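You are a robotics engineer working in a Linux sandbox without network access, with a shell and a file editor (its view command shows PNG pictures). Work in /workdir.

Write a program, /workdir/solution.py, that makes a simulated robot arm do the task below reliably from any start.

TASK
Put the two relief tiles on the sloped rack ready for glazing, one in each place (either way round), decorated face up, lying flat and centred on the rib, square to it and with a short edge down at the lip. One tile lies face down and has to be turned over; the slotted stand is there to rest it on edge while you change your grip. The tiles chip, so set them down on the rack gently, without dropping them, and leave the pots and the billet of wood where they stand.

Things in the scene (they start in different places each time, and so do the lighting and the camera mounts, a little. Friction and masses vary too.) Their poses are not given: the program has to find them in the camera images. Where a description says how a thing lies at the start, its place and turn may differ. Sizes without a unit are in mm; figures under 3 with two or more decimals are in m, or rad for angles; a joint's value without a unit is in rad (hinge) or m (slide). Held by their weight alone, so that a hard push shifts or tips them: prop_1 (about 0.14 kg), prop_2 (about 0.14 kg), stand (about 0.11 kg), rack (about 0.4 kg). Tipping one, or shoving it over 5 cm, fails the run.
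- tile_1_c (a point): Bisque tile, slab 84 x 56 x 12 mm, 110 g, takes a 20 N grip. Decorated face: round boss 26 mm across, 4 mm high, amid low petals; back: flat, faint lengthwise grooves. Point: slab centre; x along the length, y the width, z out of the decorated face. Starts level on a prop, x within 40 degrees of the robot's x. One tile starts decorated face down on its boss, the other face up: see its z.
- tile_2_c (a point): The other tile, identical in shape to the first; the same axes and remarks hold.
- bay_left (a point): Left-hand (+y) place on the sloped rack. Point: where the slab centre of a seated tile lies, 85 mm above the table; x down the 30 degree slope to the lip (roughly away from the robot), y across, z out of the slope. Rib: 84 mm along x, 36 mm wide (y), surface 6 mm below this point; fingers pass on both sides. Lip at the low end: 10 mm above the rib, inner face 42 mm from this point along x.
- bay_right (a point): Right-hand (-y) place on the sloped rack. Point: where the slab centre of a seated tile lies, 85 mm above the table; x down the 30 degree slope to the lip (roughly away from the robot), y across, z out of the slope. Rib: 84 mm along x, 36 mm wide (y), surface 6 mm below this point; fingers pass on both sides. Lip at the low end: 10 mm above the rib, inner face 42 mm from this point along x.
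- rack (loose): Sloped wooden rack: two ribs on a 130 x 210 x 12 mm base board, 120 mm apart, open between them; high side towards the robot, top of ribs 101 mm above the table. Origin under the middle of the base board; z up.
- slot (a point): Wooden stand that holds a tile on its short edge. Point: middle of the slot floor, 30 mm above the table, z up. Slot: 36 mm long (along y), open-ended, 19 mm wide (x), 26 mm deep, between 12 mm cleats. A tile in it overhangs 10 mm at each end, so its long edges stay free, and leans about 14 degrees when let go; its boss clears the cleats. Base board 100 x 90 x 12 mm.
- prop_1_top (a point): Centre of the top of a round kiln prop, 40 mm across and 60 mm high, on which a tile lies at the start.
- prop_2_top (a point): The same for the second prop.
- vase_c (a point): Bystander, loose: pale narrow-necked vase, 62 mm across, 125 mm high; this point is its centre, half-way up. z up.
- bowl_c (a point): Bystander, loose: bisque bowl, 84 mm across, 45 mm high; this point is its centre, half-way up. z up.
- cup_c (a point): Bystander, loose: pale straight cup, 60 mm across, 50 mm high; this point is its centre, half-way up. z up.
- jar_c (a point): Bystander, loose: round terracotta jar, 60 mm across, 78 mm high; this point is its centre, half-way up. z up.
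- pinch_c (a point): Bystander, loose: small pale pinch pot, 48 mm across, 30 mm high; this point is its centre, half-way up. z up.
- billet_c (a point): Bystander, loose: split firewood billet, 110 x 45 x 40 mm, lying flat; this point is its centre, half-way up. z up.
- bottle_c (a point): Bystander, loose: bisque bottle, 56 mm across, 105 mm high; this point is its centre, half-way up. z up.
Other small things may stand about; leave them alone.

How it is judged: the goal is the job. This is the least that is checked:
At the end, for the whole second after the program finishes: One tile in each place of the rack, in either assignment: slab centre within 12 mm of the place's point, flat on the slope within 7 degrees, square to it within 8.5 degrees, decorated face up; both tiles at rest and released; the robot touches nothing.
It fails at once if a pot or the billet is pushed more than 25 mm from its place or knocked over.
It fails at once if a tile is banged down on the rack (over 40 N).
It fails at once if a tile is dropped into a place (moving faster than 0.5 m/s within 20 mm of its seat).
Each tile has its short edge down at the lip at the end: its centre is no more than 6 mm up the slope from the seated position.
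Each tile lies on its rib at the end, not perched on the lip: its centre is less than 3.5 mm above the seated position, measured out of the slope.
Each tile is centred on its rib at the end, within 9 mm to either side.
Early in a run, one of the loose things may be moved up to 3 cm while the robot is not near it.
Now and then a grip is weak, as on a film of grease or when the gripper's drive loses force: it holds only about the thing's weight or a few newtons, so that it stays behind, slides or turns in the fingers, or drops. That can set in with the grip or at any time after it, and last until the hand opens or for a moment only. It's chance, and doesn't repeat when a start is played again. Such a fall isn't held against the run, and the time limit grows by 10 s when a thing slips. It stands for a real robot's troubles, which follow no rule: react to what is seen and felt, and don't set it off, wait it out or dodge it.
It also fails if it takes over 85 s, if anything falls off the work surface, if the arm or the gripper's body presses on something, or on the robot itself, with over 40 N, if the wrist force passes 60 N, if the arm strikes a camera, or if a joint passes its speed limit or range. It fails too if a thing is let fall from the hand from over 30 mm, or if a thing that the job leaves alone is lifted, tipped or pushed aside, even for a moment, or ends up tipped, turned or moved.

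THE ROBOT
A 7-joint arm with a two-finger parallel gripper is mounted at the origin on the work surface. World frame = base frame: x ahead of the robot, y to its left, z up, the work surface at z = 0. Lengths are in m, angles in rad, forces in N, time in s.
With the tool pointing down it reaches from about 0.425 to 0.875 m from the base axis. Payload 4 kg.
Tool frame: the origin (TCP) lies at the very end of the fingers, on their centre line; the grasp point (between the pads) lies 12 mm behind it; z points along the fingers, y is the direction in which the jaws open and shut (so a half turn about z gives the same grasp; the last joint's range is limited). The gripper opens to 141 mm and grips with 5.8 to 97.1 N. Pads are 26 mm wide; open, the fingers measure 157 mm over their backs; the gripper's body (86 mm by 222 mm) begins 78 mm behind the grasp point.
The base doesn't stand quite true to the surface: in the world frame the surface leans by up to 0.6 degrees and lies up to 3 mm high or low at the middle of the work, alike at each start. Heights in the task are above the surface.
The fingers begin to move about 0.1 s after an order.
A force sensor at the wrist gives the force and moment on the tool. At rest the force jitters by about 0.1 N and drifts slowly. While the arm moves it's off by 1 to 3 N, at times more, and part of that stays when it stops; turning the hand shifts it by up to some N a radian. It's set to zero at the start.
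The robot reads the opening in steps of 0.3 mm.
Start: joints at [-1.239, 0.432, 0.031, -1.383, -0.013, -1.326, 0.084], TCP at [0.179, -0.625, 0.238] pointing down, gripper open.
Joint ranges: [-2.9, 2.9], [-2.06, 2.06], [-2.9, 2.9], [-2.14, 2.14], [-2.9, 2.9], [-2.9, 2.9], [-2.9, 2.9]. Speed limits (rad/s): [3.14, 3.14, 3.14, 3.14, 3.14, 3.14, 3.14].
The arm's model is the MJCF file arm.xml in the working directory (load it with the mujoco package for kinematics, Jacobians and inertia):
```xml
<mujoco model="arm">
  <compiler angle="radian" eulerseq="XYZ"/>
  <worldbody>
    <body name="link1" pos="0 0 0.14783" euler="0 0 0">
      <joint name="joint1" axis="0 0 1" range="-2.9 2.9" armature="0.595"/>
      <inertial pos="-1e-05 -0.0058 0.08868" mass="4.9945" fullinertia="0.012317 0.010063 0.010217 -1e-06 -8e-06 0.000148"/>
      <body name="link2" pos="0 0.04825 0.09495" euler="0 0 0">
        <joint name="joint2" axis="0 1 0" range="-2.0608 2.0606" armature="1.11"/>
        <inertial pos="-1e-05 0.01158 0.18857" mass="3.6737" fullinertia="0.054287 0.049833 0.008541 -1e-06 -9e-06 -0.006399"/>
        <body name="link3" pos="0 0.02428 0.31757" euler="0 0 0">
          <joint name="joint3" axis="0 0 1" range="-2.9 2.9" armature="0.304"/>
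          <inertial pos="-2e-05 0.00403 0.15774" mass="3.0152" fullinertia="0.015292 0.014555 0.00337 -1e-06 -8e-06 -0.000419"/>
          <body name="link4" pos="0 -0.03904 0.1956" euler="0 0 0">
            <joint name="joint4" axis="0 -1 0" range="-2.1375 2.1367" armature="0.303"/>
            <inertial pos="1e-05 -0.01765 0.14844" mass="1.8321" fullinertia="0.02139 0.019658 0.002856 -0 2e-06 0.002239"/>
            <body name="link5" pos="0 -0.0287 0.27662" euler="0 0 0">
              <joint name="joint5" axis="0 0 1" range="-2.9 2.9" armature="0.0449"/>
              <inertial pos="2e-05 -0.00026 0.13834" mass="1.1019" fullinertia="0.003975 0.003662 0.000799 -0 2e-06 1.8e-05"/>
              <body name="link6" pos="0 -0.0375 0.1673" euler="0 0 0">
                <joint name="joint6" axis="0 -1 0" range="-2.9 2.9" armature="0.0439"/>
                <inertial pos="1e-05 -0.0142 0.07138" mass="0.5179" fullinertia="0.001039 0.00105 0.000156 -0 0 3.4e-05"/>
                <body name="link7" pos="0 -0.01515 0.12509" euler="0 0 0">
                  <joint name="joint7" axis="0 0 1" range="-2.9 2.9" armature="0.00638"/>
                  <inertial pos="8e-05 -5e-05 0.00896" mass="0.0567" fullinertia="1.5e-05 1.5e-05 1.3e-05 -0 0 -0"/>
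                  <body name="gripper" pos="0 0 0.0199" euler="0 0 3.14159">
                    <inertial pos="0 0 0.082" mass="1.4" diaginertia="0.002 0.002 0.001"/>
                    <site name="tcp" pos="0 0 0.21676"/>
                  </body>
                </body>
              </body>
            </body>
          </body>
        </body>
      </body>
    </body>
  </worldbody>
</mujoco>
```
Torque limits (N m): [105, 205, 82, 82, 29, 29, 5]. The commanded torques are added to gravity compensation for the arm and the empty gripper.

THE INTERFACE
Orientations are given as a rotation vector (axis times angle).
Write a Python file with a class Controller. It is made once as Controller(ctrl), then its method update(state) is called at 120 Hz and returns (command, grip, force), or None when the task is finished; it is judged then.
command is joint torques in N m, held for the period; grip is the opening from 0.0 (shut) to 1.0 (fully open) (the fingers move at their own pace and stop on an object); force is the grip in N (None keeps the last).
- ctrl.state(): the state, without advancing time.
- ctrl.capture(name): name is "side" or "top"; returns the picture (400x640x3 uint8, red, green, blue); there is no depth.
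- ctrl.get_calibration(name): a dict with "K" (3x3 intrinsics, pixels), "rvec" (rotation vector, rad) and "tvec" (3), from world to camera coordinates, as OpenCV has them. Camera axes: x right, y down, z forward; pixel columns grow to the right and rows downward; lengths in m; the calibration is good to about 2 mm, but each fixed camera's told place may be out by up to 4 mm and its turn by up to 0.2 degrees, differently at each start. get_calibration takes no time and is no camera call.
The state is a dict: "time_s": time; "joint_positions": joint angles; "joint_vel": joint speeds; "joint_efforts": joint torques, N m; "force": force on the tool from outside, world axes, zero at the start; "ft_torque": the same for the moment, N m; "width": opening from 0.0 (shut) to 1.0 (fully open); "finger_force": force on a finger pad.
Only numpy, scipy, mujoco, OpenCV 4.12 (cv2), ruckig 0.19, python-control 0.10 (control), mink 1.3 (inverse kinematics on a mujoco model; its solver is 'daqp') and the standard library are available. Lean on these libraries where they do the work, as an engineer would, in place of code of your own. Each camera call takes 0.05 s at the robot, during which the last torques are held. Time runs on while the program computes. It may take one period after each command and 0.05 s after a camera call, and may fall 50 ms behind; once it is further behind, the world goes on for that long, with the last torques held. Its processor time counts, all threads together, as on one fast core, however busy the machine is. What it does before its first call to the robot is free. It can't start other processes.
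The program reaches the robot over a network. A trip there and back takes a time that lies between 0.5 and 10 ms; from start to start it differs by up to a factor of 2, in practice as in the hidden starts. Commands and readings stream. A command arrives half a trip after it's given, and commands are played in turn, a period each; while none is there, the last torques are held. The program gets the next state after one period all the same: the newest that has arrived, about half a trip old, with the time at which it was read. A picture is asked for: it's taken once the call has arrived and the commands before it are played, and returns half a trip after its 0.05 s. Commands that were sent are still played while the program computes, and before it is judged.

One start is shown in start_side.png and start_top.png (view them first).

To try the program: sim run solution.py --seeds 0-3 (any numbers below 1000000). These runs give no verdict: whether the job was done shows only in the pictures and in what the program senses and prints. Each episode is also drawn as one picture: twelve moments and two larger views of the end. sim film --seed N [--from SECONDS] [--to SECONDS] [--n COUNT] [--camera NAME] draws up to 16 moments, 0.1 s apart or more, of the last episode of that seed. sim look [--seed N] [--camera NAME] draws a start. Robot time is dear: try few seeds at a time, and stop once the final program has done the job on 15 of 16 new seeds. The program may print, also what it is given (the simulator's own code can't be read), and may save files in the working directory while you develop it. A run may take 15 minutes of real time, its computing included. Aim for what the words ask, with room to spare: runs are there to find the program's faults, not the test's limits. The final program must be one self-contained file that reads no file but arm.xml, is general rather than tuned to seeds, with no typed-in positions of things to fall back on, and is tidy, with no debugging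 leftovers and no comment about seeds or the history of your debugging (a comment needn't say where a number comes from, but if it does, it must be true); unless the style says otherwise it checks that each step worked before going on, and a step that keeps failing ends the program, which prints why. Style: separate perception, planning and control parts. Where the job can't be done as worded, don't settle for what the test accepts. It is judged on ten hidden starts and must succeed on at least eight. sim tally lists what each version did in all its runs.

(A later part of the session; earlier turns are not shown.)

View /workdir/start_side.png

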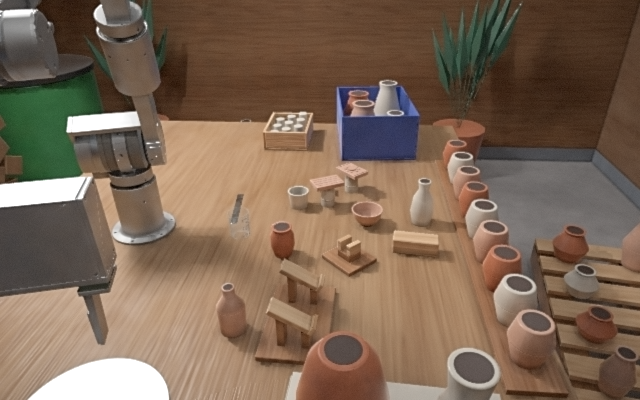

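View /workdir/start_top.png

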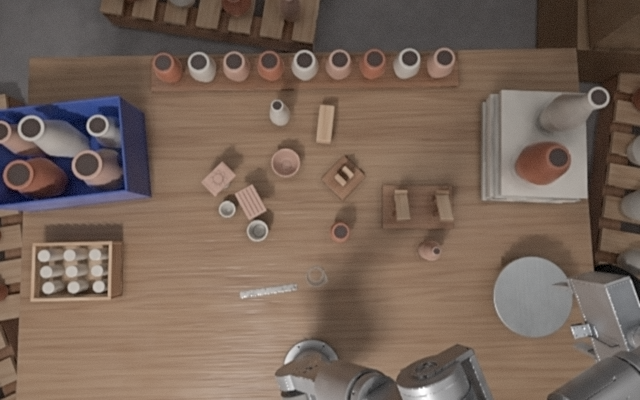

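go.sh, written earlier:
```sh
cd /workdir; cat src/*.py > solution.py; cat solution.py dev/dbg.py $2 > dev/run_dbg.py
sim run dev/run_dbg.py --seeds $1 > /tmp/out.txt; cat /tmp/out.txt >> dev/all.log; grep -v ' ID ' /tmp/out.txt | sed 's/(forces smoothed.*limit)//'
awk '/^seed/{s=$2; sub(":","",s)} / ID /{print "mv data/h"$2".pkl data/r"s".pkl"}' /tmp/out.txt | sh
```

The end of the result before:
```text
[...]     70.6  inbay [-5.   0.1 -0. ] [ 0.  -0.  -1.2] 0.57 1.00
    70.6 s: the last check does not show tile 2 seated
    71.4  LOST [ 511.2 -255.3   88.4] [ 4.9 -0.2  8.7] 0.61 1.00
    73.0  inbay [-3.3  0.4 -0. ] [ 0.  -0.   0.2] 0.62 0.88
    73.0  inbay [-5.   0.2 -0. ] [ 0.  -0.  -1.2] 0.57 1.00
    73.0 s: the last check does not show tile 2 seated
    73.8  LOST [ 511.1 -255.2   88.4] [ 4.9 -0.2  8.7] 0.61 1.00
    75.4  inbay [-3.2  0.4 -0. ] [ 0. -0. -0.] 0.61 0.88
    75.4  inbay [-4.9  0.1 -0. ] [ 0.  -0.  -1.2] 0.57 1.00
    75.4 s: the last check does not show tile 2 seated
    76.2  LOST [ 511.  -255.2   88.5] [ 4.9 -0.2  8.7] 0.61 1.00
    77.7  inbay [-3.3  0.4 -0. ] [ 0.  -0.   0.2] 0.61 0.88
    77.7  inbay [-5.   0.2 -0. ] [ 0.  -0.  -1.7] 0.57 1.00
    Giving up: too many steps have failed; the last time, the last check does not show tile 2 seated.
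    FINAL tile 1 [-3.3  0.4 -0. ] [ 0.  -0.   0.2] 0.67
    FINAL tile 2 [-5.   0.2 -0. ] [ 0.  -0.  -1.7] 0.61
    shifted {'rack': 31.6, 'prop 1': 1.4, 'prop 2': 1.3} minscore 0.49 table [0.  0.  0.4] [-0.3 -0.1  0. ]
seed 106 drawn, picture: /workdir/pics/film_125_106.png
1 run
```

```bash
cd /workdir; cat dev/v.py dev/sc.py; cat > dev/f.py <<'E'
from common import *
s=int(sys.argv[1]);t0,t1=map(float,sys.argv[2:4]);arm=Arm()
L,P,cams=pickle.load(open(f'data/r{s}.pkl','rb'))
p=[p for p in P if p['state']['time_s']>t0][0];R=p['poses']['rack']@BAYS[0]
W=L[(L[:,0]>t0)&(L[:,0]<t1)];F0=W[:5,15:18].mean(0)
for l in W[::8]: print('%.2f'%l[0],((inverse(R)@arm.tool_pose(l[1:8]))[:3,3]/MM).round(1),((inverse(R)@arm.tool_pose(l[8:15]))[:3,3]/MM).round(1),((l[15:18]-F0)@R[:3,:3]).round(1),l[18:20].round(1))
E
OMP_NUM_THREADS=1 python dev/f.py 106 13.5 17.5; grep -h -E 'lower_into_bay|inbay|^seed.*ran|FINAL' dev/all.log | tail -120
```

View /workdir/pics/y124.png

```text
from common import *
import matplotlib; matplotlib.use('Agg'); import matplotlib.pyplot as P
arm=Arm()
def views(p,cams):
    vs=load(p,arm.boxes(p['state']['joint_positions'],p['state']['width']*.141))
    for v,c in zip(vs,cams): v.camera.pose=c
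    return vs
if __name__=='__main__':
    L,pics,cams=pickle.load(open(f'data/r{sys.argv[1]}.pkl','rb'))
    t0,t1=(float(x) for x in (sys.argv[2:] or (0,99)))
    L=L[(L[:,0]>t0)&(L[:,0]<t1)];t=L[:,0]
    X=np.array([arm.tool_pose(q)[:3,3] for q in L[:,8:15]]);R=np.array([arm.tool_pose(q)[:3,3] for q in L[:,1:8]])
    f,a=P.subplots(4,1,figsize=(18,11),sharex=True);a[0].plot(t,X[:,2]);a[1].plot(t,(X-R)*1e3);a[2].plot(t,L[:,15:18]);a[3].plot(t,L[:,18:21]);a[3].set_ylim(0,85)
    for x in a:x.grid()
    P.tight_layout();P.savefig('pics/p.png',dpi=90)
    ims=[]
    for p in pics:
        if p['poses'] and t0<p['state']['time_s']<t1:
            T=arm.tool_pose(p['state']['joint_positions']);c=T[:3,3]-.03*UP if T[1,3]>-.55 else p['poses']['rack'][:3,3]+.06*UP
            for v in views(p,cams):
                im=crop(v,[(SHAPES[n],p['poses'][n]) for n in TILES] if T[1,3]<-.55 else [],c,40,4);cv2.putText(im,'%.1f'%p['state']['time_s'],(5,15),0,.5,(0,255,0));ims.append(im)
    if ims: cv2.imwrite('pics/z1.png',grid(ims,6))
from v import *
ims=[]
for a in sys.argv[1:]:
    s,t,n=a.split(':');L,pics,cams=pickle.load(open(f'data/r{s}.pkl','rb'))
    i=np.argmin([abs(p['state']['time_s']-float(t)) for p in pics]);P=pics[min(i+1,len(pics)-1)]['poses'] or pics[3]['poses']
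    for v in views(pics[i],cams):
        ims+=[crop(v,it,P[n][:3,3],60,4) for it in([],[(SHAPES[k],p) for k,p in P.items()])]
cv2.imwrite('pics/z1.png',grid(ims,4))
13.55 [-40.9   0.   61.7] [-42.   -0.4  61.5] [ 0. -0.  0.] [56.1 19. ]
13.62 [-40.6   0.   61.3] [-42.   -0.4  61.5] [-0.8  0.3  0. ] [56.1 19. ]
13.68 [-39.4   0.   59.1] [-40.4  -0.6  60.2] [-0.9 -0.2  0.8] [56.1 19. ]
13.75 [-37.3   0.   55.4] [-37.4  -0.6  56.2] [-0.2 -0.3  0.2] [56.1 19. ]
13.82 [-34.9   0.   51.4] [-34.7  -0.3  51.4] [ 0.2  0.3 -0.2] [56.1 19. ]
13.88 [-32.6   0.   47.4] [-32.4  -0.1  47.2] [ 0.5 -0.4 -0.7] [56.1 19. ]
13.95 [-30.3   0.   43.3] [-30.1  -0.   43.4] [-0.1  0.1  0.1] [56.1 19. ]
14.02 [-27.9   0.   39.3] [-27.6   0.   39.5] [ 0.2 -0.3 -0.1] [56.1 19. ]
14.08 [-25.6   0.   35.2] [-25.    0.2  35.4] [-0.2 -0.2  0.1] [56.1 19. ]
14.15 [-23.3   0.   31.2] [-22.6   0.3  31.2] [ 0.4 -0.1  0.1] [56.1 19. ]
14.22 [-20.9   0.   27.2] [-20.3   0.2  27.1] [ 0.  -0.5 -0.8] [56.1 19. ]
14.28 [-18.6   0.   23.1] [-18.2  -0.2  23.1] [ 0.1 -0.7  0.2] [56.1 19. ]
14.35 [-16.3   0.   19.1] [-15.9  -0.1  19. ] [-0.1  0.3  0. ] [56.1 19. ]
14.42 [-13.9   0.   15. ] [-13.5   0.   15. ] [-0.1  0.4  0.3] [56.1 19. ]
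14.48 [-11.6   0.   11. ] [-11.    0.1  10.9] [-0.2 -0.  -0.5] [56.1 19. ]
14.55 [-9.3  0.   6.9] [-8.7  0.1  6.9] [ 0.2 -0.3 -0.2] [56.1 19. ]
14.62 [-6.9  0.   2.9] [-6.3  0.2  2.8] [-0.3 -0.6 -0. ] [56.1 19. ]
14.68 [-4.7  0.  -1. ] [-4.1  0.2 -1.1] [-0.4 -0.4 -0.3] [56.1 19. ]
14.75 [-3.1  0.  -3.8] [-2.5  0.2 -4. ] [ 0.6 -0.3 -1. ] [56.1 19. ]
14.82 [-2.6  0.  -4.6] [-2.1  0.2 -4.5] [ 0.2 -0.1 -0.4] [56.1 19. ]
14.88 [-2.6  0.  -4.6] [-2.1 -0.1 -4.5] [ 0.1 -0.6  0.1] [56.1 19. ]
14.95 [-2.6  0.  -4.6] [-2.1 -0.1 -4.3] [ 0.4 -0.2  0.7] [56.1 19. ]
15.02 [-2.6  0.  -4.6] [-2.1  0.1 -4.5] [ 0.4  0.1 -0.7] [56.1 19. ]
15.08 [-2.6  0.  -4.6] [-2.1 -0.  -4.4] [ 0.  -0.4  0.2] [56.1 19. ]
15.15 [-2.6  0.  -4.7] [-2.1  0.  -4.4] [ 0.  -0.1 -0.1] [56.1 19. ]
15.22 [-2.3  0.  -5.3] [-2.1  0.  -4.5] [ 0.4 -0.4  0.1] [56.1 19. ]
15.28 [-2.   0.  -6.3] [-2.4  0.2 -5.1] [-0.3 -0.   0.3] [56.1 19. ]
15.35 [-1.7  0.  -7.2] [-2.1  0.3 -6.5] [-0.  -0.1  0.4] [56.1 19. ]
15.42 [-1.4  0.  -8.2] [-1.4  0.4 -8.1] [-0.1  0.  -0.5] [56.1 19. ]
15.48 [-1.1  0.  -9.1] [-1.   0.4 -8.9] [-0.1 -0.1 -0.5] [56.1 19. ]
15.55 [ -0.8   0.  -10.1] [-0.6  0.4 -9.6] [ 0.1  0.  -0.1] [56.1 19. ]
15.62 [ -0.5   0.  -11. ] [ -0.1   0.4 -10.7] [ 0.4 -0.1 -0. ] [56.1 19. ]
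15.68 [ -0.1   0.  -12. ] [  0.    0.2 -11.8] [ 0.1 -0.4 -0.3] [56.1 19. ]
15.75 [  0.2   0.  -12.9] [  0.1  -0.  -12.8] [-0.5 -0.3 -0.2] [56.1 19. ]
15.82 [  0.5   0.  -13.9] [  0.1   0.2 -13.7] [-1.1  0.9  5.2] [56.1 19. ]
15.88 [  0.6   0.  -14.3] [  0.2   0.2 -13.7] [-1.8  0.5  3.5] [56.1 19. ]
15.95 [  0.6   0.  -14.3] [  0.1   0.2 -13.7] [-1.3  0.   2.8] [56.1 19. ]
16.02 [  0.6   0.  -14.3] [  0.2   0.2 -13.7] [-1.3 -0.   2.6] [56.1 19. ]
16.08 [  0.3   0.2 -13.7] [  0.2   0.2 -13.7] [-1.5  0.1  1.3] [56.1 19. ]
16.15 [  1.2   0.1 -13.6] [  0.2   0.1 -13.6] [-3.   0.7  1.7] [56.1 19. ]
16.22 [  2.1   0.1 -13.5] [  0.7  -0.1 -13.4] [-3.8  0.8  3.4] [56.1 19. ]
16.28 [  2.2   0.1 -13.5] [  1.   -0.1 -13.2] [-3.8  0.7  3.2] [56.1 19. ]
16.35 [  2.2   0.1 -13.5] [  1.   -0.1 -13.3] [-4.2  0.9  3.5] [56.1 19. ]
16.42 [  1.   -0.1 -13.3] [  1.   -0.1 -13.3] [-2.4  0.4  3.1] [56.1 19. ]
16.48 [  1.   -0.1 -13.3] [  1.   -0.1 -13.3] [-2.7  0.3  3.5] [56.1 19. ]
16.55 [  1.   -0.1 -13.3] [  1.   -0.1 -13.3] [-2.5  0.4  2.9] [56.1 19. ]
16.62 [  1.   -0.1 -13.3] [  1.   -0.1 -13.3] [-2.   0.3  1.1] [56.4  0. ]
16.68 [  1.   -0.1 -13.3] [  1.   -0.1 -13.4] [-0.4  0.   0. ] [60.7  0. ]
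16.75 [  1.   -0.1 -13.3] [  1.   -0.1 -13.4] [-0.9  0.   0.3] [66.9  0. ]
16.82 [  1.   -0.1 -13.3] [  1.1  -0.1 -13.3] [-0.9 -0.1  0.8] [73.3  0. ]
16.88 [  1.   -0.1 -13.3] [  1.1  -0.1 -13.4] [-0.6 -0.2  0.2] [76.8  0. ]
16.95 [  1.   -0.1 -13.3] [  1.1  -0.1 -13.3] [-0.7 -0.2  0.9] [77.7  0. ]
17.02 [  0.9  -0.1 -13.2] [  1.1  -0.1 -13.3] [-0.7 -0.   0.7] [78.  0.]
17.08 [  0.4  -0.1 -12.2] [  0.9  -0.1 -13.1] [ 0.  -0.1 -0.3] [78.  0.]
17.15 [-1.5 -0.1 -9. ] [ -1.1  -0.  -10.3] [ 0.3  0.1 -0.2] [78.  0.]
17.22 [-4.7 -0.1 -3.4] [-4.8 -0.1 -4. ] [0.1 0.2 0.6] [78.  0.]
17.28 [-8.7 -0.1  3.4] [-9.  -0.2  3.7] [-0.8  0.2  1. ] [78.  0.]
17.35 [-12.7  -0.1  10.4] [-13.   -0.3  10.8] [-0.6 -0.1  0.7] [78.  0.]
17.42 [-16.7  -0.1  17.3] [-17.1  -0.3  17.4] [-0.3 -0.  -0. ] [78.  0.]
17.48 [-20.6  -0.1  24.2] [-21.3  -0.2  24. ] [-0.8 -0.1  0.3] [78.  0.]
    FINAL tile 2 [-1.5 -1.8 -0. ] [-0.   0.   1.2] 0.58
seed 21: ran (59.39 s, 3.77 s of it while the program computed)
    17.2   lower_into_bay [ 0.  -0.6  0.1] [ 0.1  0.  -0.2] Fmax 3.5 end 2.1
    18.9  inbay [ 0.6 -0.7  0. ] [ 0.  -0.  -0.7] 0.66 0.37
    52.7   lower_into_bay [0.2 0.  0.9] [ 0. -0. -0.] Fmax 4.3 end 2.9
    54.5  inbay [-0.5 -0.1 -0. ] [ 0.   0.  -0.5] 0.72 0.66
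    57.9  inbay [-0.5 -0.1 -0. ] [ 0.  -0.  -0.6] 0.70 1.00
    57.9  inbay [-0.5 -0.6  0. ] [ 0.  -0.   0.2] 0.68 0.90
    FINAL tile 1 [-0.5 -0.1 -0. ] [ 0.  -0.  -0.6] 0.72
    FINAL tile 2 [-0.5 -0.6  0. ] [ 0.  -0.   0.2] 0.66
seed 25: ran (55.15 s, 2.55 s of it while the program computed)
    18.2   lower_into_bay [ 0.7 -0.5  0.6] [-0.  -0.   0.1] Fmax 2.9 end 0.4
    19.9  inbay [-0.9 -0.9 -0. ] [ 0.   0.  -0.9] 0.48 0.72
    49.4   lower_into_bay [0.9 0.7 0.4] [-0.1  0.   0.1] Fmax 3.5 end 0.5
    51.1  inbay [-0.1  0.  -0. ] [ 0.   0.  -0.2] 0.65 0.74
    53.6  inbay [-0.6 -0.6 -0. ] [ 0.  0. -1.] 0.63 1.00
    53.6  inbay [-1.1  0.  -0. ] [ 0.   0.  -0.8] 0.67 1.00
    FINAL tile 1 [-0.6 -0.6 -0. ] [ 0.  0. -1.] 0.48
    FINAL tile 2 [-1.1  0.  -0. ] [ 0.   0.  -0.8] 0.65
seed 40: ran (81.32 s, 5.02 s of it while the program computed)
    17.6   lower_into_bay [ 0.6 -0.2  0.3] [ 0.   0.  -0.1] Fmax 4.9 end 0.8
    19.3  inbay [-1.3  0.6  0. ] [ 0.  -0.  -1.9] 0.51 0.50
    75.3   lower_into_bay [ 0.3 -0.3  1.4] [-0.  -0.1 -0. ] Fmax 3.2 end 2.3
    77.1  inbay [0.6 0.8 0. ] [-0.  -0.  -0.3] 0.50 0.58
    79.8  inbay [-1.9  0.7  0. ] [-0.   0.  -1.1] 0.56 1.00
    79.8  inbay [-1.4  0.5 -0. ] [-0.   0.  -1.4] 0.57 1.00
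    FINAL tile 1 [-1.9  0.7  0. ] [-0.   0.  -1.1] 0.50
    FINAL tile 2 [-1.4  0.5 -0. ] [-0.   0.  -1.4] 0.51
seed 41: ran (93.56 s, 5.62 s of it while the program computed)
    16.7   lower_into_bay [ 0.3 -0.7  0.2] [ 0.   0.  -0.1] Fmax 3.1 end 0.6
    18.4  inbay [-0.  -1.6  0. ] [ 0.  -0.  -1.4] 0.66 0.59
    90.3   lower_into_bay [0.4 0.4 0.2] [-0. -0.  0.] Fmax 3.3 end 1.6
    92.0  inbay [-0.3  0.4  0. ] [ 0.  -0.   0.4] 0.68 0.56
    FINAL tile 1 [-0.3  0.4  0. ] [ 0.  -0.   0.4] 0.68
    FINAL tile 2 [-0.  -1.6  0. ] [ 0.  -0.  -1.4] 0.66
seed 42: ran (51.93 s, 3.48 s of it while the program computed)
    17.0   lower_into_bay [ 0.4 -0.6  0.3] [-0. -0.  0.] Fmax 2.9 end 1.6
    18.7  inbay [-0.9 -2.  -0. ] [ 0.   0.  -1.1] 0.60 0.58
    45.7   lower_into_bay [ 0.8 -0.2 -0. ] [-0.  -0.  -0.3] Fmax 4.9 end 1.8
    47.4  inbay [-0.3 -0.7 -0. ] [ 0.   0.  -0.2] 0.68 0.83
    50.4  inbay [-1.  -1.1 -0. ] [ 0.   0.  -0.1] 0.68 0.93
    50.4  inbay [-1.8 -1.5 -0. ] [ 0.   0.  -0.7] 0.67 1.00
    FINAL tile 1 [-1.  -1.1 -0. ] [ 0.   0.  -0.1] 0.68
    FINAL tile 2 [-1.8 -1.5 -0. ] [ 0.   0.  -0.7] 0.60
seed 43: ran (83.47 s, 17.81 s of it while the program computed)
    FINAL tile 1 [-42.3 234.  -44.2] [-157.5   49.9  -42.3] 0.76
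    FINAL tile 2 [ -71.5  220.5 -128.3] [ 18.9 -20.1 -44.7] 0.67
seed 43: ran (69.59 s, 7.19 s of it while the program computed)
    31.8   lower_into_bay [ 0.1 -0.3  0.3] [ 0.1  0.1 -0.3] Fmax 3.3 end 1.7
    33.5  inbay [ 0.2 -0.7 -0. ] [-0.  0. -0.] 0.54 0.58
    63.9   lower_into_bay [ 0.4 -0.3 -0.3] [-0.1 -0.1  0. ] Fmax 3.8 end 2.3
    65.7  inbay [4.2 0.2 0. ] [ 0.  -0.  -0.8] 0.45 0.57
    68.1  inbay [ 0.8 -0.3 -0. ] [-0.  -0.  -0.3] 0.57 1.00
    68.1  inbay [ 0. -0. -0.] [-0.   0.  -0.5] 0.56 1.00
    FINAL tile 1 [ 0.8 -0.3 -0. ] [-0.  -0.  -0.3] 0.45
    FINAL tile 2 [ 0. -0. -0.] [-0.   0.  -0.5] 0.54
    15.7   lower_into_bay [ 0.5 -0.3  0.9] [ 0.1  0.  -0.2] Fmax 3.3 end 0.9
    17.4  inbay [-0.9 -0.1  0. ] [ 0.  -0.  -1.1] 0.65 0.43
    69.0   lower_into_bay [ 0.  -0.4  4.4] [ 0.1  0.1 -0.2] Fmax 4.5 end 2.0
    70.7  inbay [1.1 4.2 0. ] [ 0.  -0.  -0.3] 0.63 0.32
    72.5  inbay [-0.   3.8  0. ] [ 0.  -0.  -0.6] 0.60 0.86
    47.6   lower_into_bay [ 1.   0.2 -0.3] [-0. -0. -0.] Fmax 3.6 end 1.7
    49.4  inbay [-0.3 -0.6 -0. ] [0. 0. 1.] 0.56 0.61
    75.0   lower_into_bay [-0.4 -1.2  2.1] [ 0.1  0.  -0.2] Fmax 4.4 end 3.9
    76.7  inbay [-0.5 -2.3 -0. ] [0.  0.  2.7] 0.53 0.50
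seed 46: ran (64.02 s, 4.99 s of it while the program computed)
    16.6   lower_into_bay [ 0.2 -0.1  0.8] [0.  0.1 0.1] Fmax 3.5 end 2.2
    18.3  inbay [-1.3 -0.2 -0. ] [-0.  -0.  -0.5] 0.64 0.45
    FINAL tile 1 [-1.3 -0.2 -0. ] [-0.  -0.  -0.5] 0.64
    FINAL tile 2 [-77.7 304.1  35.4] [152.2   3.9 -88.8] 0.68
    16.0   lower_into_bay [0.4 0.  0.8] [ 0.   0.1 -0.1] Fmax 3.6 end 2.1
    17.7  inbay [-0.9 -0.   0. ] [ 0.  -0.  -1.1] 0.64 0.43
    FINAL tile 1 [-154.9  319.8   -7.8] [ 2.1 60.5 -1. ] 0.46
    FINAL tile 2 [-0.9 -0.   0. ] [ 0.  -0.  -1.1] 0.64
seed 46: ran (65.93 s, 4.85 s of it while the program computed)
    16.8   lower_into_bay [ 0.2 -0.1  0.7] [0.  0.1 0.1] Fmax 3.5 end 1.8
    18.5  inbay [-1.9 -0.1 -0. ] [-0.   0.  -0.1] 0.63 0.44
    60.3   lower_into_bay [ 0.5 -0.  -0. ] [ 0.1 -0.  -0. ] Fmax 4.2 end 0.3
    62.1  inbay [ 3.2  1.3 -0. ] [ 0.  -0.  -0.6] 0.55 0.53
    64.4  inbay [-1.3  0.3 -0. ] [-0.  -0.  -0.2] 0.49 1.00
    64.4  inbay [2.5 1.  0. ] [0.  0.  0.1] 0.52 1.00
    FINAL tile 1 [-1.3  0.3 -0. ] [-0.  -0.  -0.2] 0.63
    FINAL tile 2 [2.5 1.  0. ] [0.  0.  0.1] 0.55
seed 47: ran (79.33 s, 5.88 s of it while the program computed)
    16.4   lower_into_bay [ 0.5 -0.4  0.4] [ 0.1  0.  -0.3] Fmax 3.2 end 0.4
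    18.1  inbay [ 0.  -1.1 -0. ] [ 0.  0. -1.] 0.59 0.49
    73.8   lower_into_bay [-0.7 -0.7  0.4] [ 0.   0.1 -0.1] Fmax 3.8 end 2.6
    75.5  inbay [-0.4  1.2  0. ] [0. 0. 0.] 0.53 0.08
    77.8  inbay [-1.  -0.8 -0. ] [ 0.   0.  -1.1] 0.64 1.00
    77.8  inbay [-2.3 -0.   0. ] [ 0.   0.  -1.3] 0.64 0.62
    FINAL tile 1 [-1.  -0.8 -0. ] [ 0.   0.  -1.1] 0.59
    FINAL tile 2 [-2.3 -0.   0. ] [ 0.   0.  -1.3] 0.53
seed 15: ran (69.66 s, 3.49 s of it while the program computed)
    16.7   lower_into_bay [-0.2 -0.2  0.4] [-0.   0.1 -0. ] Fmax 4.6 end 2.2
    18.4  inbay [-0.8 -0.  -0. ] [ 0.  -0.  -1.5] 0.55 0.61
    64.6   lower_into_bay [ 0.9  0.2 -0.2] [-0.1 -0.   0. ] Fmax 3.1 end 0.8
    66.3  inbay [ 0.4  0.5 -0. ] [ 0.   0.  -0.4] 0.67 0.59
    68.2  inbay [-2.1  0.1 -0. ] [ 0.   0.  -0.9] 0.65 1.00
    68.2  inbay [-1.5  0.4 -0. ] [ 0.  -0.  -1.2] 0.66 1.00
    FINAL tile 1 [-2.1  0.1 -0. ] [ 0.   0.  -0.9] 0.55
    FINAL tile 2 [-1.5  0.4 -0. ] [ 0.  -0.  -1.2] 0.67
seed 106: ran (79.18 s, 8.79 s of it while the program computed)
    16.4   lower_into_bay [-2.4 -0.1 -0.6] [ 0.1  0.1 -0.2] Fmax 5.7 end 5.5
    18.1  inbay [-3.8 -2.1 -0. ] [0. 0. 1.] 0.54 0.46
    61.9   lower_into_bay [ 0.  -0.   0.1] [ 0.  -0.1  0. ] Fmax 3.9 end 3.9
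    63.6  inbay [-2.1  1.   0. ] [ 0.  -0.  -0.1] 0.67 0.49
    65.7  inbay [-2.5  0.7 -0. ] [ 0.  -0.   0.1] 0.62 0.88
    65.7  inbay [-5.2  0.3 -0. ] [ 0.  -0.  -1.1] 0.56 1.00
    68.0  inbay [-3.   0.5 -0. ] [ 0. -0.  0.] 0.62 0.88
    68.0  inbay [-5.1  0.1 -0. ] [ 0.  -0.  -0.9] 0.57 1.00
    70.6  inbay [-3.2  0.4 -0. ] [ 0.  -0.   0.2] 0.62 0.88
    70.6  inbay [-5.   0.1 -0. ] [ 0.  -0.  -1.2] 0.57 1.00
    73.0  inbay [-3.3  0.4 -0. ] [ 0.  -0.   0.2] 0.62 0.88
    73.0  inbay [-5.   0.2 -0. ] [ 0.  -0.  -1.2] 0.57 1.00
    75.4  inbay [-3.2  0.4 -0. ] [ 0. -0. -0.] 0.61 0.88
    75.4  inbay [-4.9  0.1 -0. ] [ 0.  -0.  -1.2] 0.57 1.00
    77.7  inbay [-3.3  0.4 -0. ] [ 0.  -0.   0.2] 0.61 0.88
    77.7  inbay [-5.   0.2 -0. ] [ 0.  -0.  -1.7] 0.57 1.00
    FINAL tile 1 [-3.3  0.4 -0. ] [ 0.  -0.   0.2] 0.67
    FINAL tile 2 [-5.   0.2 -0. ] [ 0.  -0.  -1.7] 0.61
```

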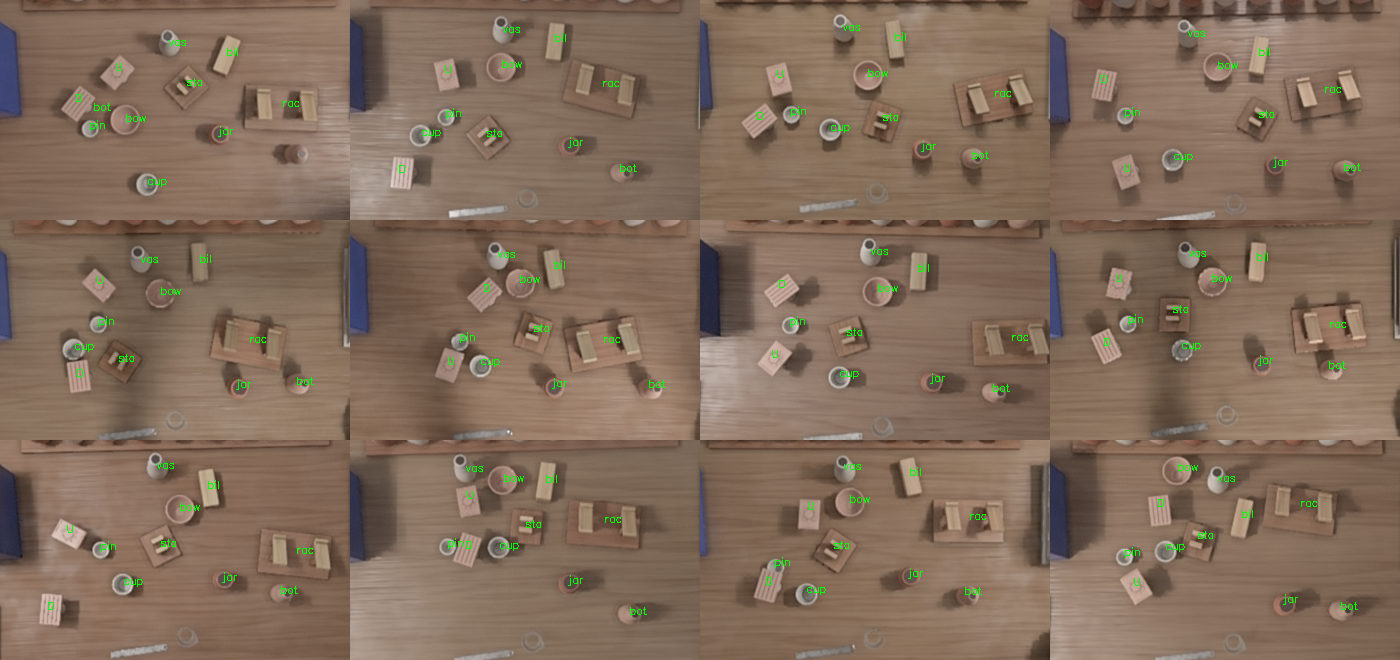

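```bash
cd /workdir; cat dev/h.py; cat > dev/h2.py <<'E'
from v import *
L,pics,cams=pickle.load(open(f'data/r{sys.argv[1]}.pkl','rb'));ims=[]
for t in sys.argv[2:]:
    i=np.argmin([abs(p['state']['time_s']-float(t)) for p in pics]);p=pics[i]
    T=p['held'][1] if 'held' in p else pics[i+1]['poses']['tile 1']
    for v in views(p,cams): ims+=[crop(v,it,T[:3,3],28,7) for it in([],[(TILE,T)])]
cv2.imwrite('pics/z1.png',grid(ims,4))
E
python dev/h2.py 106 41.5 48.3 54.1
```

View /workdir/pics/z1.png

```text
from v import *
rng=np.random.default_rng(0);ok=n=fp=0
for s in sys.argv[1:]:
    L,pics,cams=pickle.load(open(f'data/r{s}.pkl','rb'));sc=Scene(views(pics[0],cams));G=None
    for p,nx in zip(pics,pics[1:]):
        if p['state']['width']>.42: G=None;continue
        T=arm.tool_pose(p['state']['joint_positions']);sc.poses=dict(p['poses'])
        if G is None: t=min(TILES,key=lambda t:distance(nx['poses'][t],T));G=inverse(T)@nx['poses'][t]
        vs=views(p,cams);E=T@G;t0=time.time();f,sl=find_held_tile(sc,t,vs,E,T);fp+=sl;o=[];dt=time.time()-t0
        for k in range(6):
            X=E@turn(y=rng.normal()*(.1,.5)[k%2])@shift(rng.uniform(-12,12)*MM,0,rng.uniform(-8,8)*MM)
            g,s2=find_held_tile(sc,t,vs,X,T);e=np.linalg.norm(apply(g.pose,TILE.points)-apply(f.pose,TILE.points),axis=1).max()/MM;o.append(f'{e:.0f}'+'*'*(not s2));ok+=e<4;n+=1
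        print(s,'%.1f'%p['state']['time_s'],sl,'%.2f %.2f %.2f'%(f.score,f.seen,sc.merit(t,f,vs)),o,'%.2f'%dt)
print(fp,ok,n)
```

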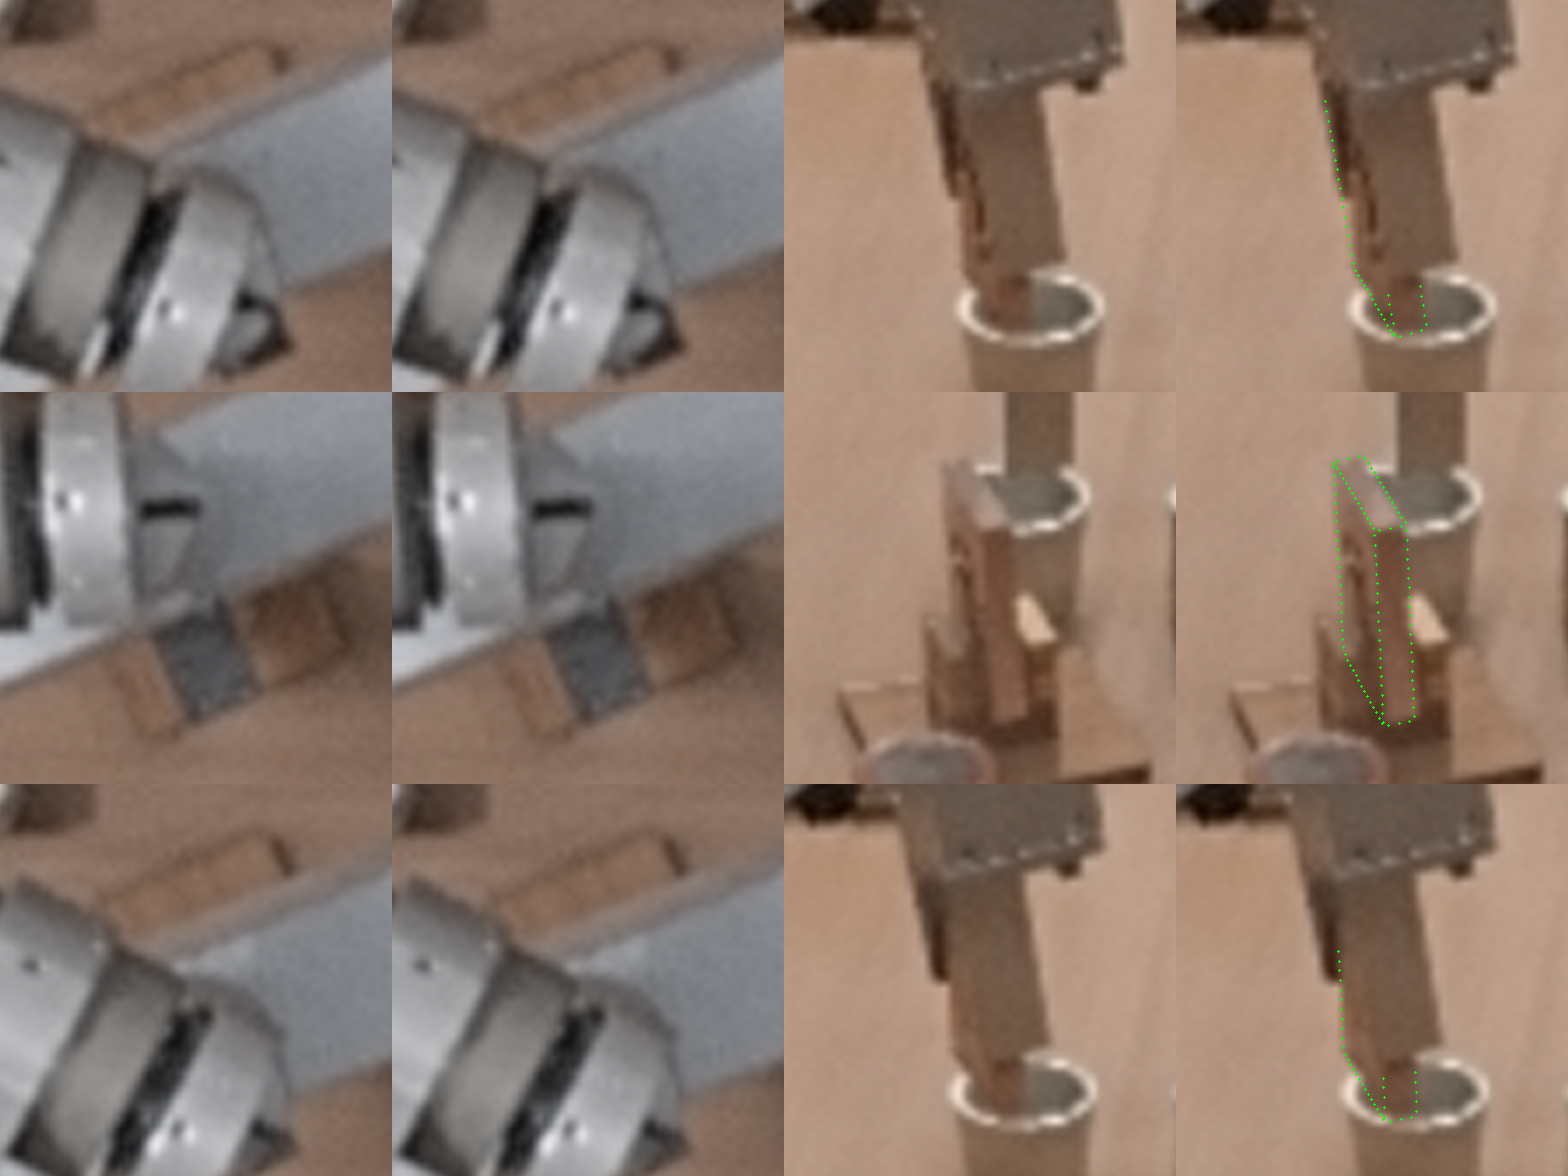

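```bash
cd /workdir; PYTHONPATH=dev python - <<'E'
from ed import *
sub(C,'''    found = loose if credit(loose) > max(credit(firm) + 0.08, CREDIBLE) else firm
''','''    # When little of the tile is in sight, the fingers' edges easily pass for the tile's.
    lead = 0.08 + max(0, 0.4 - loose.seen)
    found = loose if credit(loose) > max(credit(firm) + lead, CREDIBLE) else firm
''')
span(C,'    def find_bystanders','    def boxes(self, without','''    def find_bystanders(self, views):
        """The pots look alike, so share the likely spots out among them; a pot that fits badly gets more spots."""
        blockers, spots, fits = self.boxes(), [], {}
        doubtful = list(BYSTANDERS)
        for first, last in ((0, 8), (8, 60)):
            for name in doubtful:
                shape = BYSTANDERS[name]
                yaws = [0.0] if isinstance(shape, RoundShape) else HALF_TURN
                for guess in search(shape, views[0], 0, yaws, count=last)[first:]:
                    found = fit(shape, guess, views, blockers, blurs=(1.5,))
                    if found.seen < 0.4:
                        continue
                    if all(distance(spot, found.pose) > 35 * MM for spot in spots):
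                        spots.append(found.pose)
                    key = name, np.argmin([distance(spot, found.pose) for spot in spots])
                    fits[key] = best_of([found, fits.get(key, found)])
            options = [[fits.get((name, spot), NOT_FOUND) for spot in range(len(spots))] for name in BYSTANDERS]
            _, chosen = linear_sum_assignment([[f.score for f in row] for row in options], maximize=True)
            shares = {name: row[spot] for name, row, spot in zip(BYSTANDERS, options, chosen)}
            doubtful = [name for name in BYSTANDERS if shares.get(name, NOT_FOUND).score < 2 * RECOGNISED]
        for name in BYSTANDERS:
            self.record(name, shares.get(name, NOT_FOUND), least=RECOGNISED / 2)

''')
sub(D,'''    def nearest_put(self, grip, bays):
        """The shortest way to set down a tile that is in the hand, or None."""''','''    def nearest_put(self, grip, bays, preferred):
        """A way to set down a tile that is in the hand: at the preferred place, else the nearest, else None."""''')
sub(D,'''        return min(options, key=lambda t: np.linalg''','''        options = [transfer for transfer in options if transfer.place == preferred] or options
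        return min(options, key=lambda t: np.linalg''')
sub(F,'''        """After trouble with the tile still in the hand, put it in the nearest place that its grip allows."""
        yield from self.withdraw()
        transfer = self.planner(self.tile).nearest_put(self.grip, self.free_bays())''','''        """After trouble with the tile still in the hand: carry on if the grip allows, else take the nearest place."""
        yield from self.withdraw()
        preferred = self.destination if self.robot.holding_firmly else None
        transfer = self.planner(self.tile).nearest_put(self.grip, self.free_bays(), preferred)''')
sub(F,'''        self.failed_picks = []
''','''        self.destination = None  # The place that the tile is being taken to.
        self.failed_picks = []
''')
sub(F,'''        self.tile = tile
        tool = self.scene''','''        self.tile, self.destination = tile, transfer.place
        tool = self.scene''')
sub(F,'def set_down_nearby','def set_down')
sub(F,'self.set_down_nearby()','self.set_down()')
span(F,'    def lower_into_bay','    def check_placed','''    def lower_into_bay(self, place):
        """Touch the rib a little way up the slope, skim down it until the lip is felt, and settle there."""
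        robot, seat = self.robot, place_pose(self.scene, place)

        def tool_at(along, height):
            return seat @ shift(along, 0, height) @ self.grip

        def reached():
            return (inverse(seat) @ robot.tool @ inverse(self.grip))[:3, 3]

        if not (yield from robot.feel_towards(tool_at(-6 * MM, 8 * MM), 0.07, settle=0.25)):
            yield from robot.touch(tool_at(-5 * MM, -4 * MM))
        start, _, rib = reached()
        if rib > 5 * MM:
            raise StepFailed(f"{self.tile} met something above its rib")
        yield from robot.move_straight(tool_at(start, rib + 1.2 * MM), settle=0.15)
        yield from robot.feel_towards(tool_at(4 * MM, rib + 1.2 * MM), self.LIP_SPEED, self.LIP_FORCE)
        yield from robot.touch(tool_at(reached()[0] - 0.3 * MM, rib + 0.2 * MM))

''')
sub(F,'''    LAST_CHECK_TIME = 80.0
''','''    LIP_SPEED, LIP_FORCE = 0.008, 1.8
    LAST_RETRY_TIME, LAST_CHECK_TIME = 66.0, 80.0
''')
sub(F,'''            if scene.merit(tile, found, views) < CREDIBLE or self.bay_of(tile) is None:
                self.tile = tile
                raise StepFailed(f"the last check does not show {tile} seated")
''','''            if scene.merit(tile, found, views) < CREDIBLE:
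                self.tile = tile
                raise StepFailed(f"the last check does not show {tile} on the rack")
            if self.bay_of(tile) is None:
                if self.robot.state["time_s"] > self.LAST_RETRY_TIME:
                    raise GiveUp(f"{tile} does not look well seated, and there is no time to put it right")
                raise StepFailed(f"the last check does not show {tile} well seated")
''')
E
export OMP_NUM_THREADS=1; python dev/d4.py 124 125 & python dev/d4.py 135 136; wait; sh dev/go.sh 102-103,106-107 || true; 
```

```text
135 0.32 [array([0.615, 0.658]), array([ 0.557, -0.62 ])]    up {0: 11.0, 1: 11.0}     0 26.0 [(37, -53), (22, 38)] [0.2 0.4 0.6 2.7]     1 26.0 [(37, -53), (22, 38)] [0.2 0.4 0.6 2.4]  t 2.7 2.3
124 0.36 [array([0.628, 0.66 ]), array([ 0.564, -0.617])]    up {0: 11.0, 1: 11.0}     0 27.0 [(-45, 45), (-22, 38)] [ 0.8  1.5  0.7 -1.8]     1 26.0 [(-45, 45), (-22, 38)] [ 0.8  1.5  0.7 -1.5]  t 3.3 2.1
seed 102: ran (55.77 s, 3.58 s of it while the program computed)
  peaks : {'wrist_N': 4.67, 'joint_speed': 0.74}
  printed:
    5.4  MOVED rack [-22.6  -3.2   0. ]
    5.4 s: rack moved
    5.4 plan tile 2 ('rack', 0) [8, 23] 0.0 0.0
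    11.6  held [0.3 0.  0.3] [0.  0.1 0. ] 0.52 0.56 0.5
    14.6  held [-0.   0.   0.9] [ 0.  -0.2 -0. ] 0.44 0.49 1.0
    19.2   lower_into_bay [0.9 0.2 1.6] [ 0.  -0.  -0.1] Fmax 5.7 end 1.5
    20.9  inbay [ 0.7 -0.1  0. ] [ 0. -0. -1.] 0.49 0.61
    20.9 plan tile 1 ('stand', 1) [53, 37] 0.1 1.1
    26.6  held [ 0.6 -0.   0.4] [0.  0.1 0. ] 0.57 0.51 0.8
    29.2  held [ 1.   0.  -2.2] [ 0.  -0.3 -0. ] 0.56 0.27 2.7
    32.3   lower_straight [-1.2 -0.4 -0. ] [ 0.1 -0.  -0. ] Fmax 4.5 end 4.5
    34.0  inslot [-0.  -0.  -1.2] [-0.   0.1  0. ] 0.46 0.44
    34.0 plan tile 1 ('rack', 1) [15, 44] 0.6 0.7
    40.6  held [-0.4  0.   1.3] [ 0.  -0.2  0. ] 0.50 0.31 1.5
    45.1  held [-1.5 -0.  -1.6] [-0.  0.  0.] 0.54 0.33 2.2
    50.2   lower_into_bay [ 2.  -0.4  0.6] [ 0. -0. -0.] Fmax 3.6 end 0.5
    52.0  inbay [1.3 0.4 0. ] [ 0.  -0.   0.1] 0.62 0.55
    54.2  inbay [ 0.3 -0.3  0. ] [ 0.  -0.  -0.6] 0.62 1.00
    54.2  inbay [0.7 0.7 0. ] [ 0.  -0.  -0.9] 0.61 1.00
    54.2 s: tile 1 is seated: -0.3 mm up the slope, 0.3 mm off centre, 0.6 degrees off square
    54.2 s: tile 2 is seated: -0.7 mm up the slope, 0.7 mm off centre, 0.9 degrees off square
    FINAL tile 1 [ 0.3 -0.3  0. ] [ 0.  -0.  -0.6] 0.62
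    FINAL tile 2 [0.7 0.7 0. ] [ 0.  -0.  -0.9] 0.49
    shifted {'rack': 22.6} minscore 0.49 table [0.  0.  0.7] [-0.3  0.1  0. ]
seed 103: ran (64.91 s, 3.24 s of it while the program computed)
  peaks : {'wrist_N': 3.53, 'joint_speed': 0.47}
  printed:
    5.2  MOVED rack [-12.6 -10.7  -0. ]
    5.2 s: rack moved
    5.2 plan tile 2 ('rack', 1) [15, 15] 0.0 0.0
    10.6  held [-0.6  0.  -3.3] [-0.  -0.1 -0. ] 0.42 0.45 3.4
    13.6  held [-0.4 -0.   0.6] [-0.   0.2  0. ] 0.64 0.37 0.9
    17.7   lower_into_bay [-0.7  0.   1. ] [ 0.   0.  -0.1] Fmax 2.8 end 0.9
    19.4  inbay [ 0.5  0.7 -0. ] [0.  0.  0.2] 0.57 0.43
    19.4 plan tile 1 ('stand', 0) [68, 23] 0.1 0.3
    25.0  held [ 0.6 -0.  -0.3] [ 0.   0.1 -0. ] 0.64 0.19 0.7
    27.7  held [ 1.3 -0.  -0.6] [-0.   0.1 -0. ] 0.34 0.25 1.4
    30.9   lower_straight [-1.8 -0.5  0.4] [ 0.2 -0.1  0. ] Fmax 5.1 end 3.5
    32.7  inslot [ 0.   0.  -0.1] [-0.  -0.1  0. ] 0.52 0.47
    32.7 plan tile 1 ('rack', 0) [37, 22] 0.0 0.1
    38.3  held [-0.4 -0.  -0.1] [-0.   0.2  0. ] 0.44 0.90 0.4
    40.5  held [-1.3  0.  -2.5] [-0.   0.2  0. ] 0.46 0.40 2.9
    45.0   lower_into_bay [ 0.1 -0.2 -0.8] [ 0.  0. -0.] Fmax 3.0 end 0.1
    46.7  inbay [ 0.4 -0.2 -0. ] [0.  0.  0.8] 0.60 0.64
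    48.6  inbay [ 5.3  0.5 -0. ] [ 0.  -0.  -1.3] 0.57 1.00
    48.6 s: the last check does not show tile 1 well seated
    48.6 plan tile 1 ('rack', 0) [1, 0] 0.0 0.0
    54.3  held [-4.2 -0.  -0.6] [ 0.  -0.1 -0. ] 0.57 0.36 4.2
    55.3  held [-0.8 -0.  -0.1] [ 0.  0. -0.] 0.59 0.36 0.8
    59.8   lower_into_bay [ 0.1  0.5 -0.1] [ 0.1  0.1 -0.1] Fmax 3.3 end 0.4
    61.5  inbay [ 0.3  0.7 -0. ] [0.  0.  1.6] 0.58 0.51
    63.4  inbay [-1.   1.2 -0. ] [-0.   0.   0.1] 0.55 1.00
    63.4  inbay [ 0.6  1.1 -0. ] [ 0.   0.  -1.3] 0.54 0.95
    63.4 s: tile 1 is seated: 1.0 mm up the slope, 1.2 mm off centre, 0.1 degrees off square
    63.4 s: tile 2 is seated: -0.6 mm up the slope, 1.1 mm off centre, 1.3 degrees off square
    FINAL tile 1 [-1.   1.2 -0. ] [-0.   0.   0.1] 0.58
    FINAL tile 2 [ 0.6  1.1 -0. ] [ 0.   0.  -1.3] 0.57
    shifted {'rack': 16.5} minscore 0.54 table [ 0.  0. -0.] [-0.4  0.   0. ]
    WEAK [10. 10.] 7
seed 106: ran (71.23 s, 4.19 s of it while the program computed)
  peaks : {'wrist_N': 4.31, 'joint_speed': 0.74}
  printed:
    5.0  MOVED rack [28.5 -9.7 -0. ]
    5.0 s: rack moved
    5.0 plan tile 2 ('rack', 0) [7, 22] 0.0 0.0
    9.6 s: the grip on tile 2 is weak
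    12.3  held [-0.8  0.   0.1] [-0.  0.  0.] 0.48 0.50 0.8
    14.7  held [-1.1  0.   0.6] [-0.  -0.2 -0. ] 0.67 0.37 1.3
    19.1   lower_into_bay [-1.4 -0.3  0.1] [ 0.  -0.  -0.2] Fmax 3.7 end 3.7
    20.8  inbay [-3.  -1.3 -0. ] [ 0.   0.  -0.2] 0.53 0.46
    20.8 plan tile 1 ('stand', 1) [45, 45] 0.1 0.1
    26.3  held [ 0.6 -0.  -0.2] [-0.   0.1  0. ] 0.66 0.57 0.7
    29.1  held [ 0.8  0.  -1. ] [0.  0.4 0. ] 0.47 0.83 1.6
    32.2   lower_straight [-1.2  0.4 -0.1] [-0. -0.  0.] Fmax 5.1 end 4.7
    33.9  inslot [-0.   0.2  0.5] [ 0.  -0.2 -0. ] 0.41 0.93
    33.9 plan tile 1 ('rack', 1) [8, 53] 0.7 0.9
    41.0  held [-0.5  0.   0.4] [-0. -0. -0.] 0.50 0.17 0.6
    45.5  held [0.2 0.  0.9] [-0.  -0.1 -0. ] 0.57 0.50 0.9
    50.0   lower_into_bay [ 0.1 -0.4  0.1] [-0.1 -0.  -0. ] Fmax 3.3 end 0.9
    51.7  inbay [-1.4  0.9  0. ] [ 0.  -0.  -0.3] 0.66 0.48
    53.7  inbay [-2.8  0.4 -0. ] [ 0. -0.  0.] 0.61 0.88
    53.7  inbay [-5.4 -0.1 -0. ] [ 0.  -0.  -1.3] 0.58 1.00
    53.7 s: the last check does not show tile 2 well seated
    53.7 plan tile 2 ('rack', 0) [1, 0] 0.0 0.0
    59.4  held [ 2.1  0.  -1.5] [-0. -0. -0.] 0.61 0.30 2.6
    60.4  held [0.2 0.  0. ] [-0.  0. -0.] 0.62 0.31 0.2
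    64.5   lower_into_bay [-3.1  0.5 -0.8] [ 0.1  0.  -0. ] Fmax 3.9 end 0.4
    66.2  inbay [-4.6 -1.4 -0. ] [0.  0.  1.6] 0.52 0.52
    66.2 s: tile 2 does not look seated
    68.4  LOST [ 512.2 -254.6   88.6] [ 4.9 -0.2  8.7] 0.63 1.00
    69.7  inbay [-3.2  0.2 -0. ] [ 0.  -0.  -0.1] 0.60 0.88
    69.7  inbay [-4.8  0.5 -0. ] [ 0.  -0.   1.3] 0.57 1.00
    Giving up: tile 2 does not look well seated, and there is no time to put it right.
    FINAL tile 1 [-3.2  0.2 -0. ] [ 0.  -0.  -0.1] 0.66
    FINAL tile 2 [-4.8  0.5 -0. ] [ 0.  -0.   1.3] 0.63
    shifted {'rack': 32.3, 'prop 1': 1.3, 'prop 2': 1.2} minscore 0.49 table [0.  0.  0.4] [-0.3 -0.1  0. ]
seed 107: ran (58.55 s, 4.24 s of it while the program computed)
  peaks : {'wrist_N': 3.41, 'joint_speed': 0.75}
  printed:
    5.3  MOVED rack [-12.1 -23.9   0. ]
    5.3 s: rack moved
    5.3 plan tile 2 ('rack', 0) [15, 15] 0.0 0.0
    11.2  held [ 0.1 -0.  -0.2] [-0.  -0.1  0. ] 0.47 0.34 0.3
    14.2  held [ 2.  -0.   0.8] [ 0.   0.1 -0. ] 0.61 0.36 2.2
    18.8   lower_into_bay [ 1.6 -0.6  1.2] [-0.  -0.1 -0.1] Fmax 3.9 end 2.7
    20.5  inbay [ 3.1  4.1 -4. ] [-1.2  1.5  1.4] 0.61 0.37
    20.5 s: tile 2 does not look seated
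    22.6  LOST [ 557.1 -344.4   88.7] [5.3 0.1 8.5] 0.57 1.00
    22.6 plan tile 1 ('stand', 0) [45, 45] 0.0 0.5
    29.9  held [-0.6  0.   0. ] [ 0. -0.  0.] 0.45 0.54 0.6
    33.1  held [ 1.2 -0.  -0.9] [-0.  0.  0.] 0.54 0.74 1.5
    36.4   lower_straight [-0.8 -0.1  1.6] [-0.  -0.2  0. ] Fmax 3.9 end 3.3
    38.1  inslot [-0.   0.   2.2] [-0.  -0.3  0. ] 0.47 0.72
    38.1 plan tile 1 ('rack', 1) [15, 45] 0.0 1.8
    44.6  held [-1.   0.  -2.2] [0.  0.1 0. ] 0.62 0.18 2.5
    48.2  held [ 0.7  0.  -0.3] [ 0.   0.2 -0. ] 0.44 0.36 0.9
    53.0   lower_into_bay [ 0.7 -0.3  1. ] [-0. -0. -0.] Fmax 2.9 end 0.2
    54.7  inbay [ 3.  -3.2  0. ] [-0.   0.   0.9] 0.60 0.23
    57.0  inbay [ 2.8 -2.7 -0. ] [ 0.   0.  -0.2] 0.58 0.50
    57.0  inbay [ 1.1 -0.7  0. ] [-0.   0.   0.6] 0.56 1.00
    57.0 s: tile 1 is seated: -2.8 mm up the slope, 2.7 mm off centre, 0.2 degrees off square
    57.0 s: tile 2 is seated: -1.1 mm up the slope, 0.7 mm off centre, 0.6 degrees off square
    FINAL tile 1 [ 2.8 -2.7 -0. ] [ 0.   0.  -0.2] 0.60
    FINAL tile 2 [ 1.1 -0.7  0. ] [-0.   0.   0.6] 0.57
    shifted {'rack': 26.4, 'prop 2': 1.9} minscore 0.57 table [0.  0.  0.5] [-0.4 -0.   0. ]
seed 102 drawn, picture: /workdir/pics/film_129_102.png
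seed 103 drawn, picture: /workdir/pics/film_129_103.png
seed 106 drawn, picture: /workdir/pics/film_129_106.png
seed 107 drawn, picture: /workdir/pics/film_129_107.png
4 run
```

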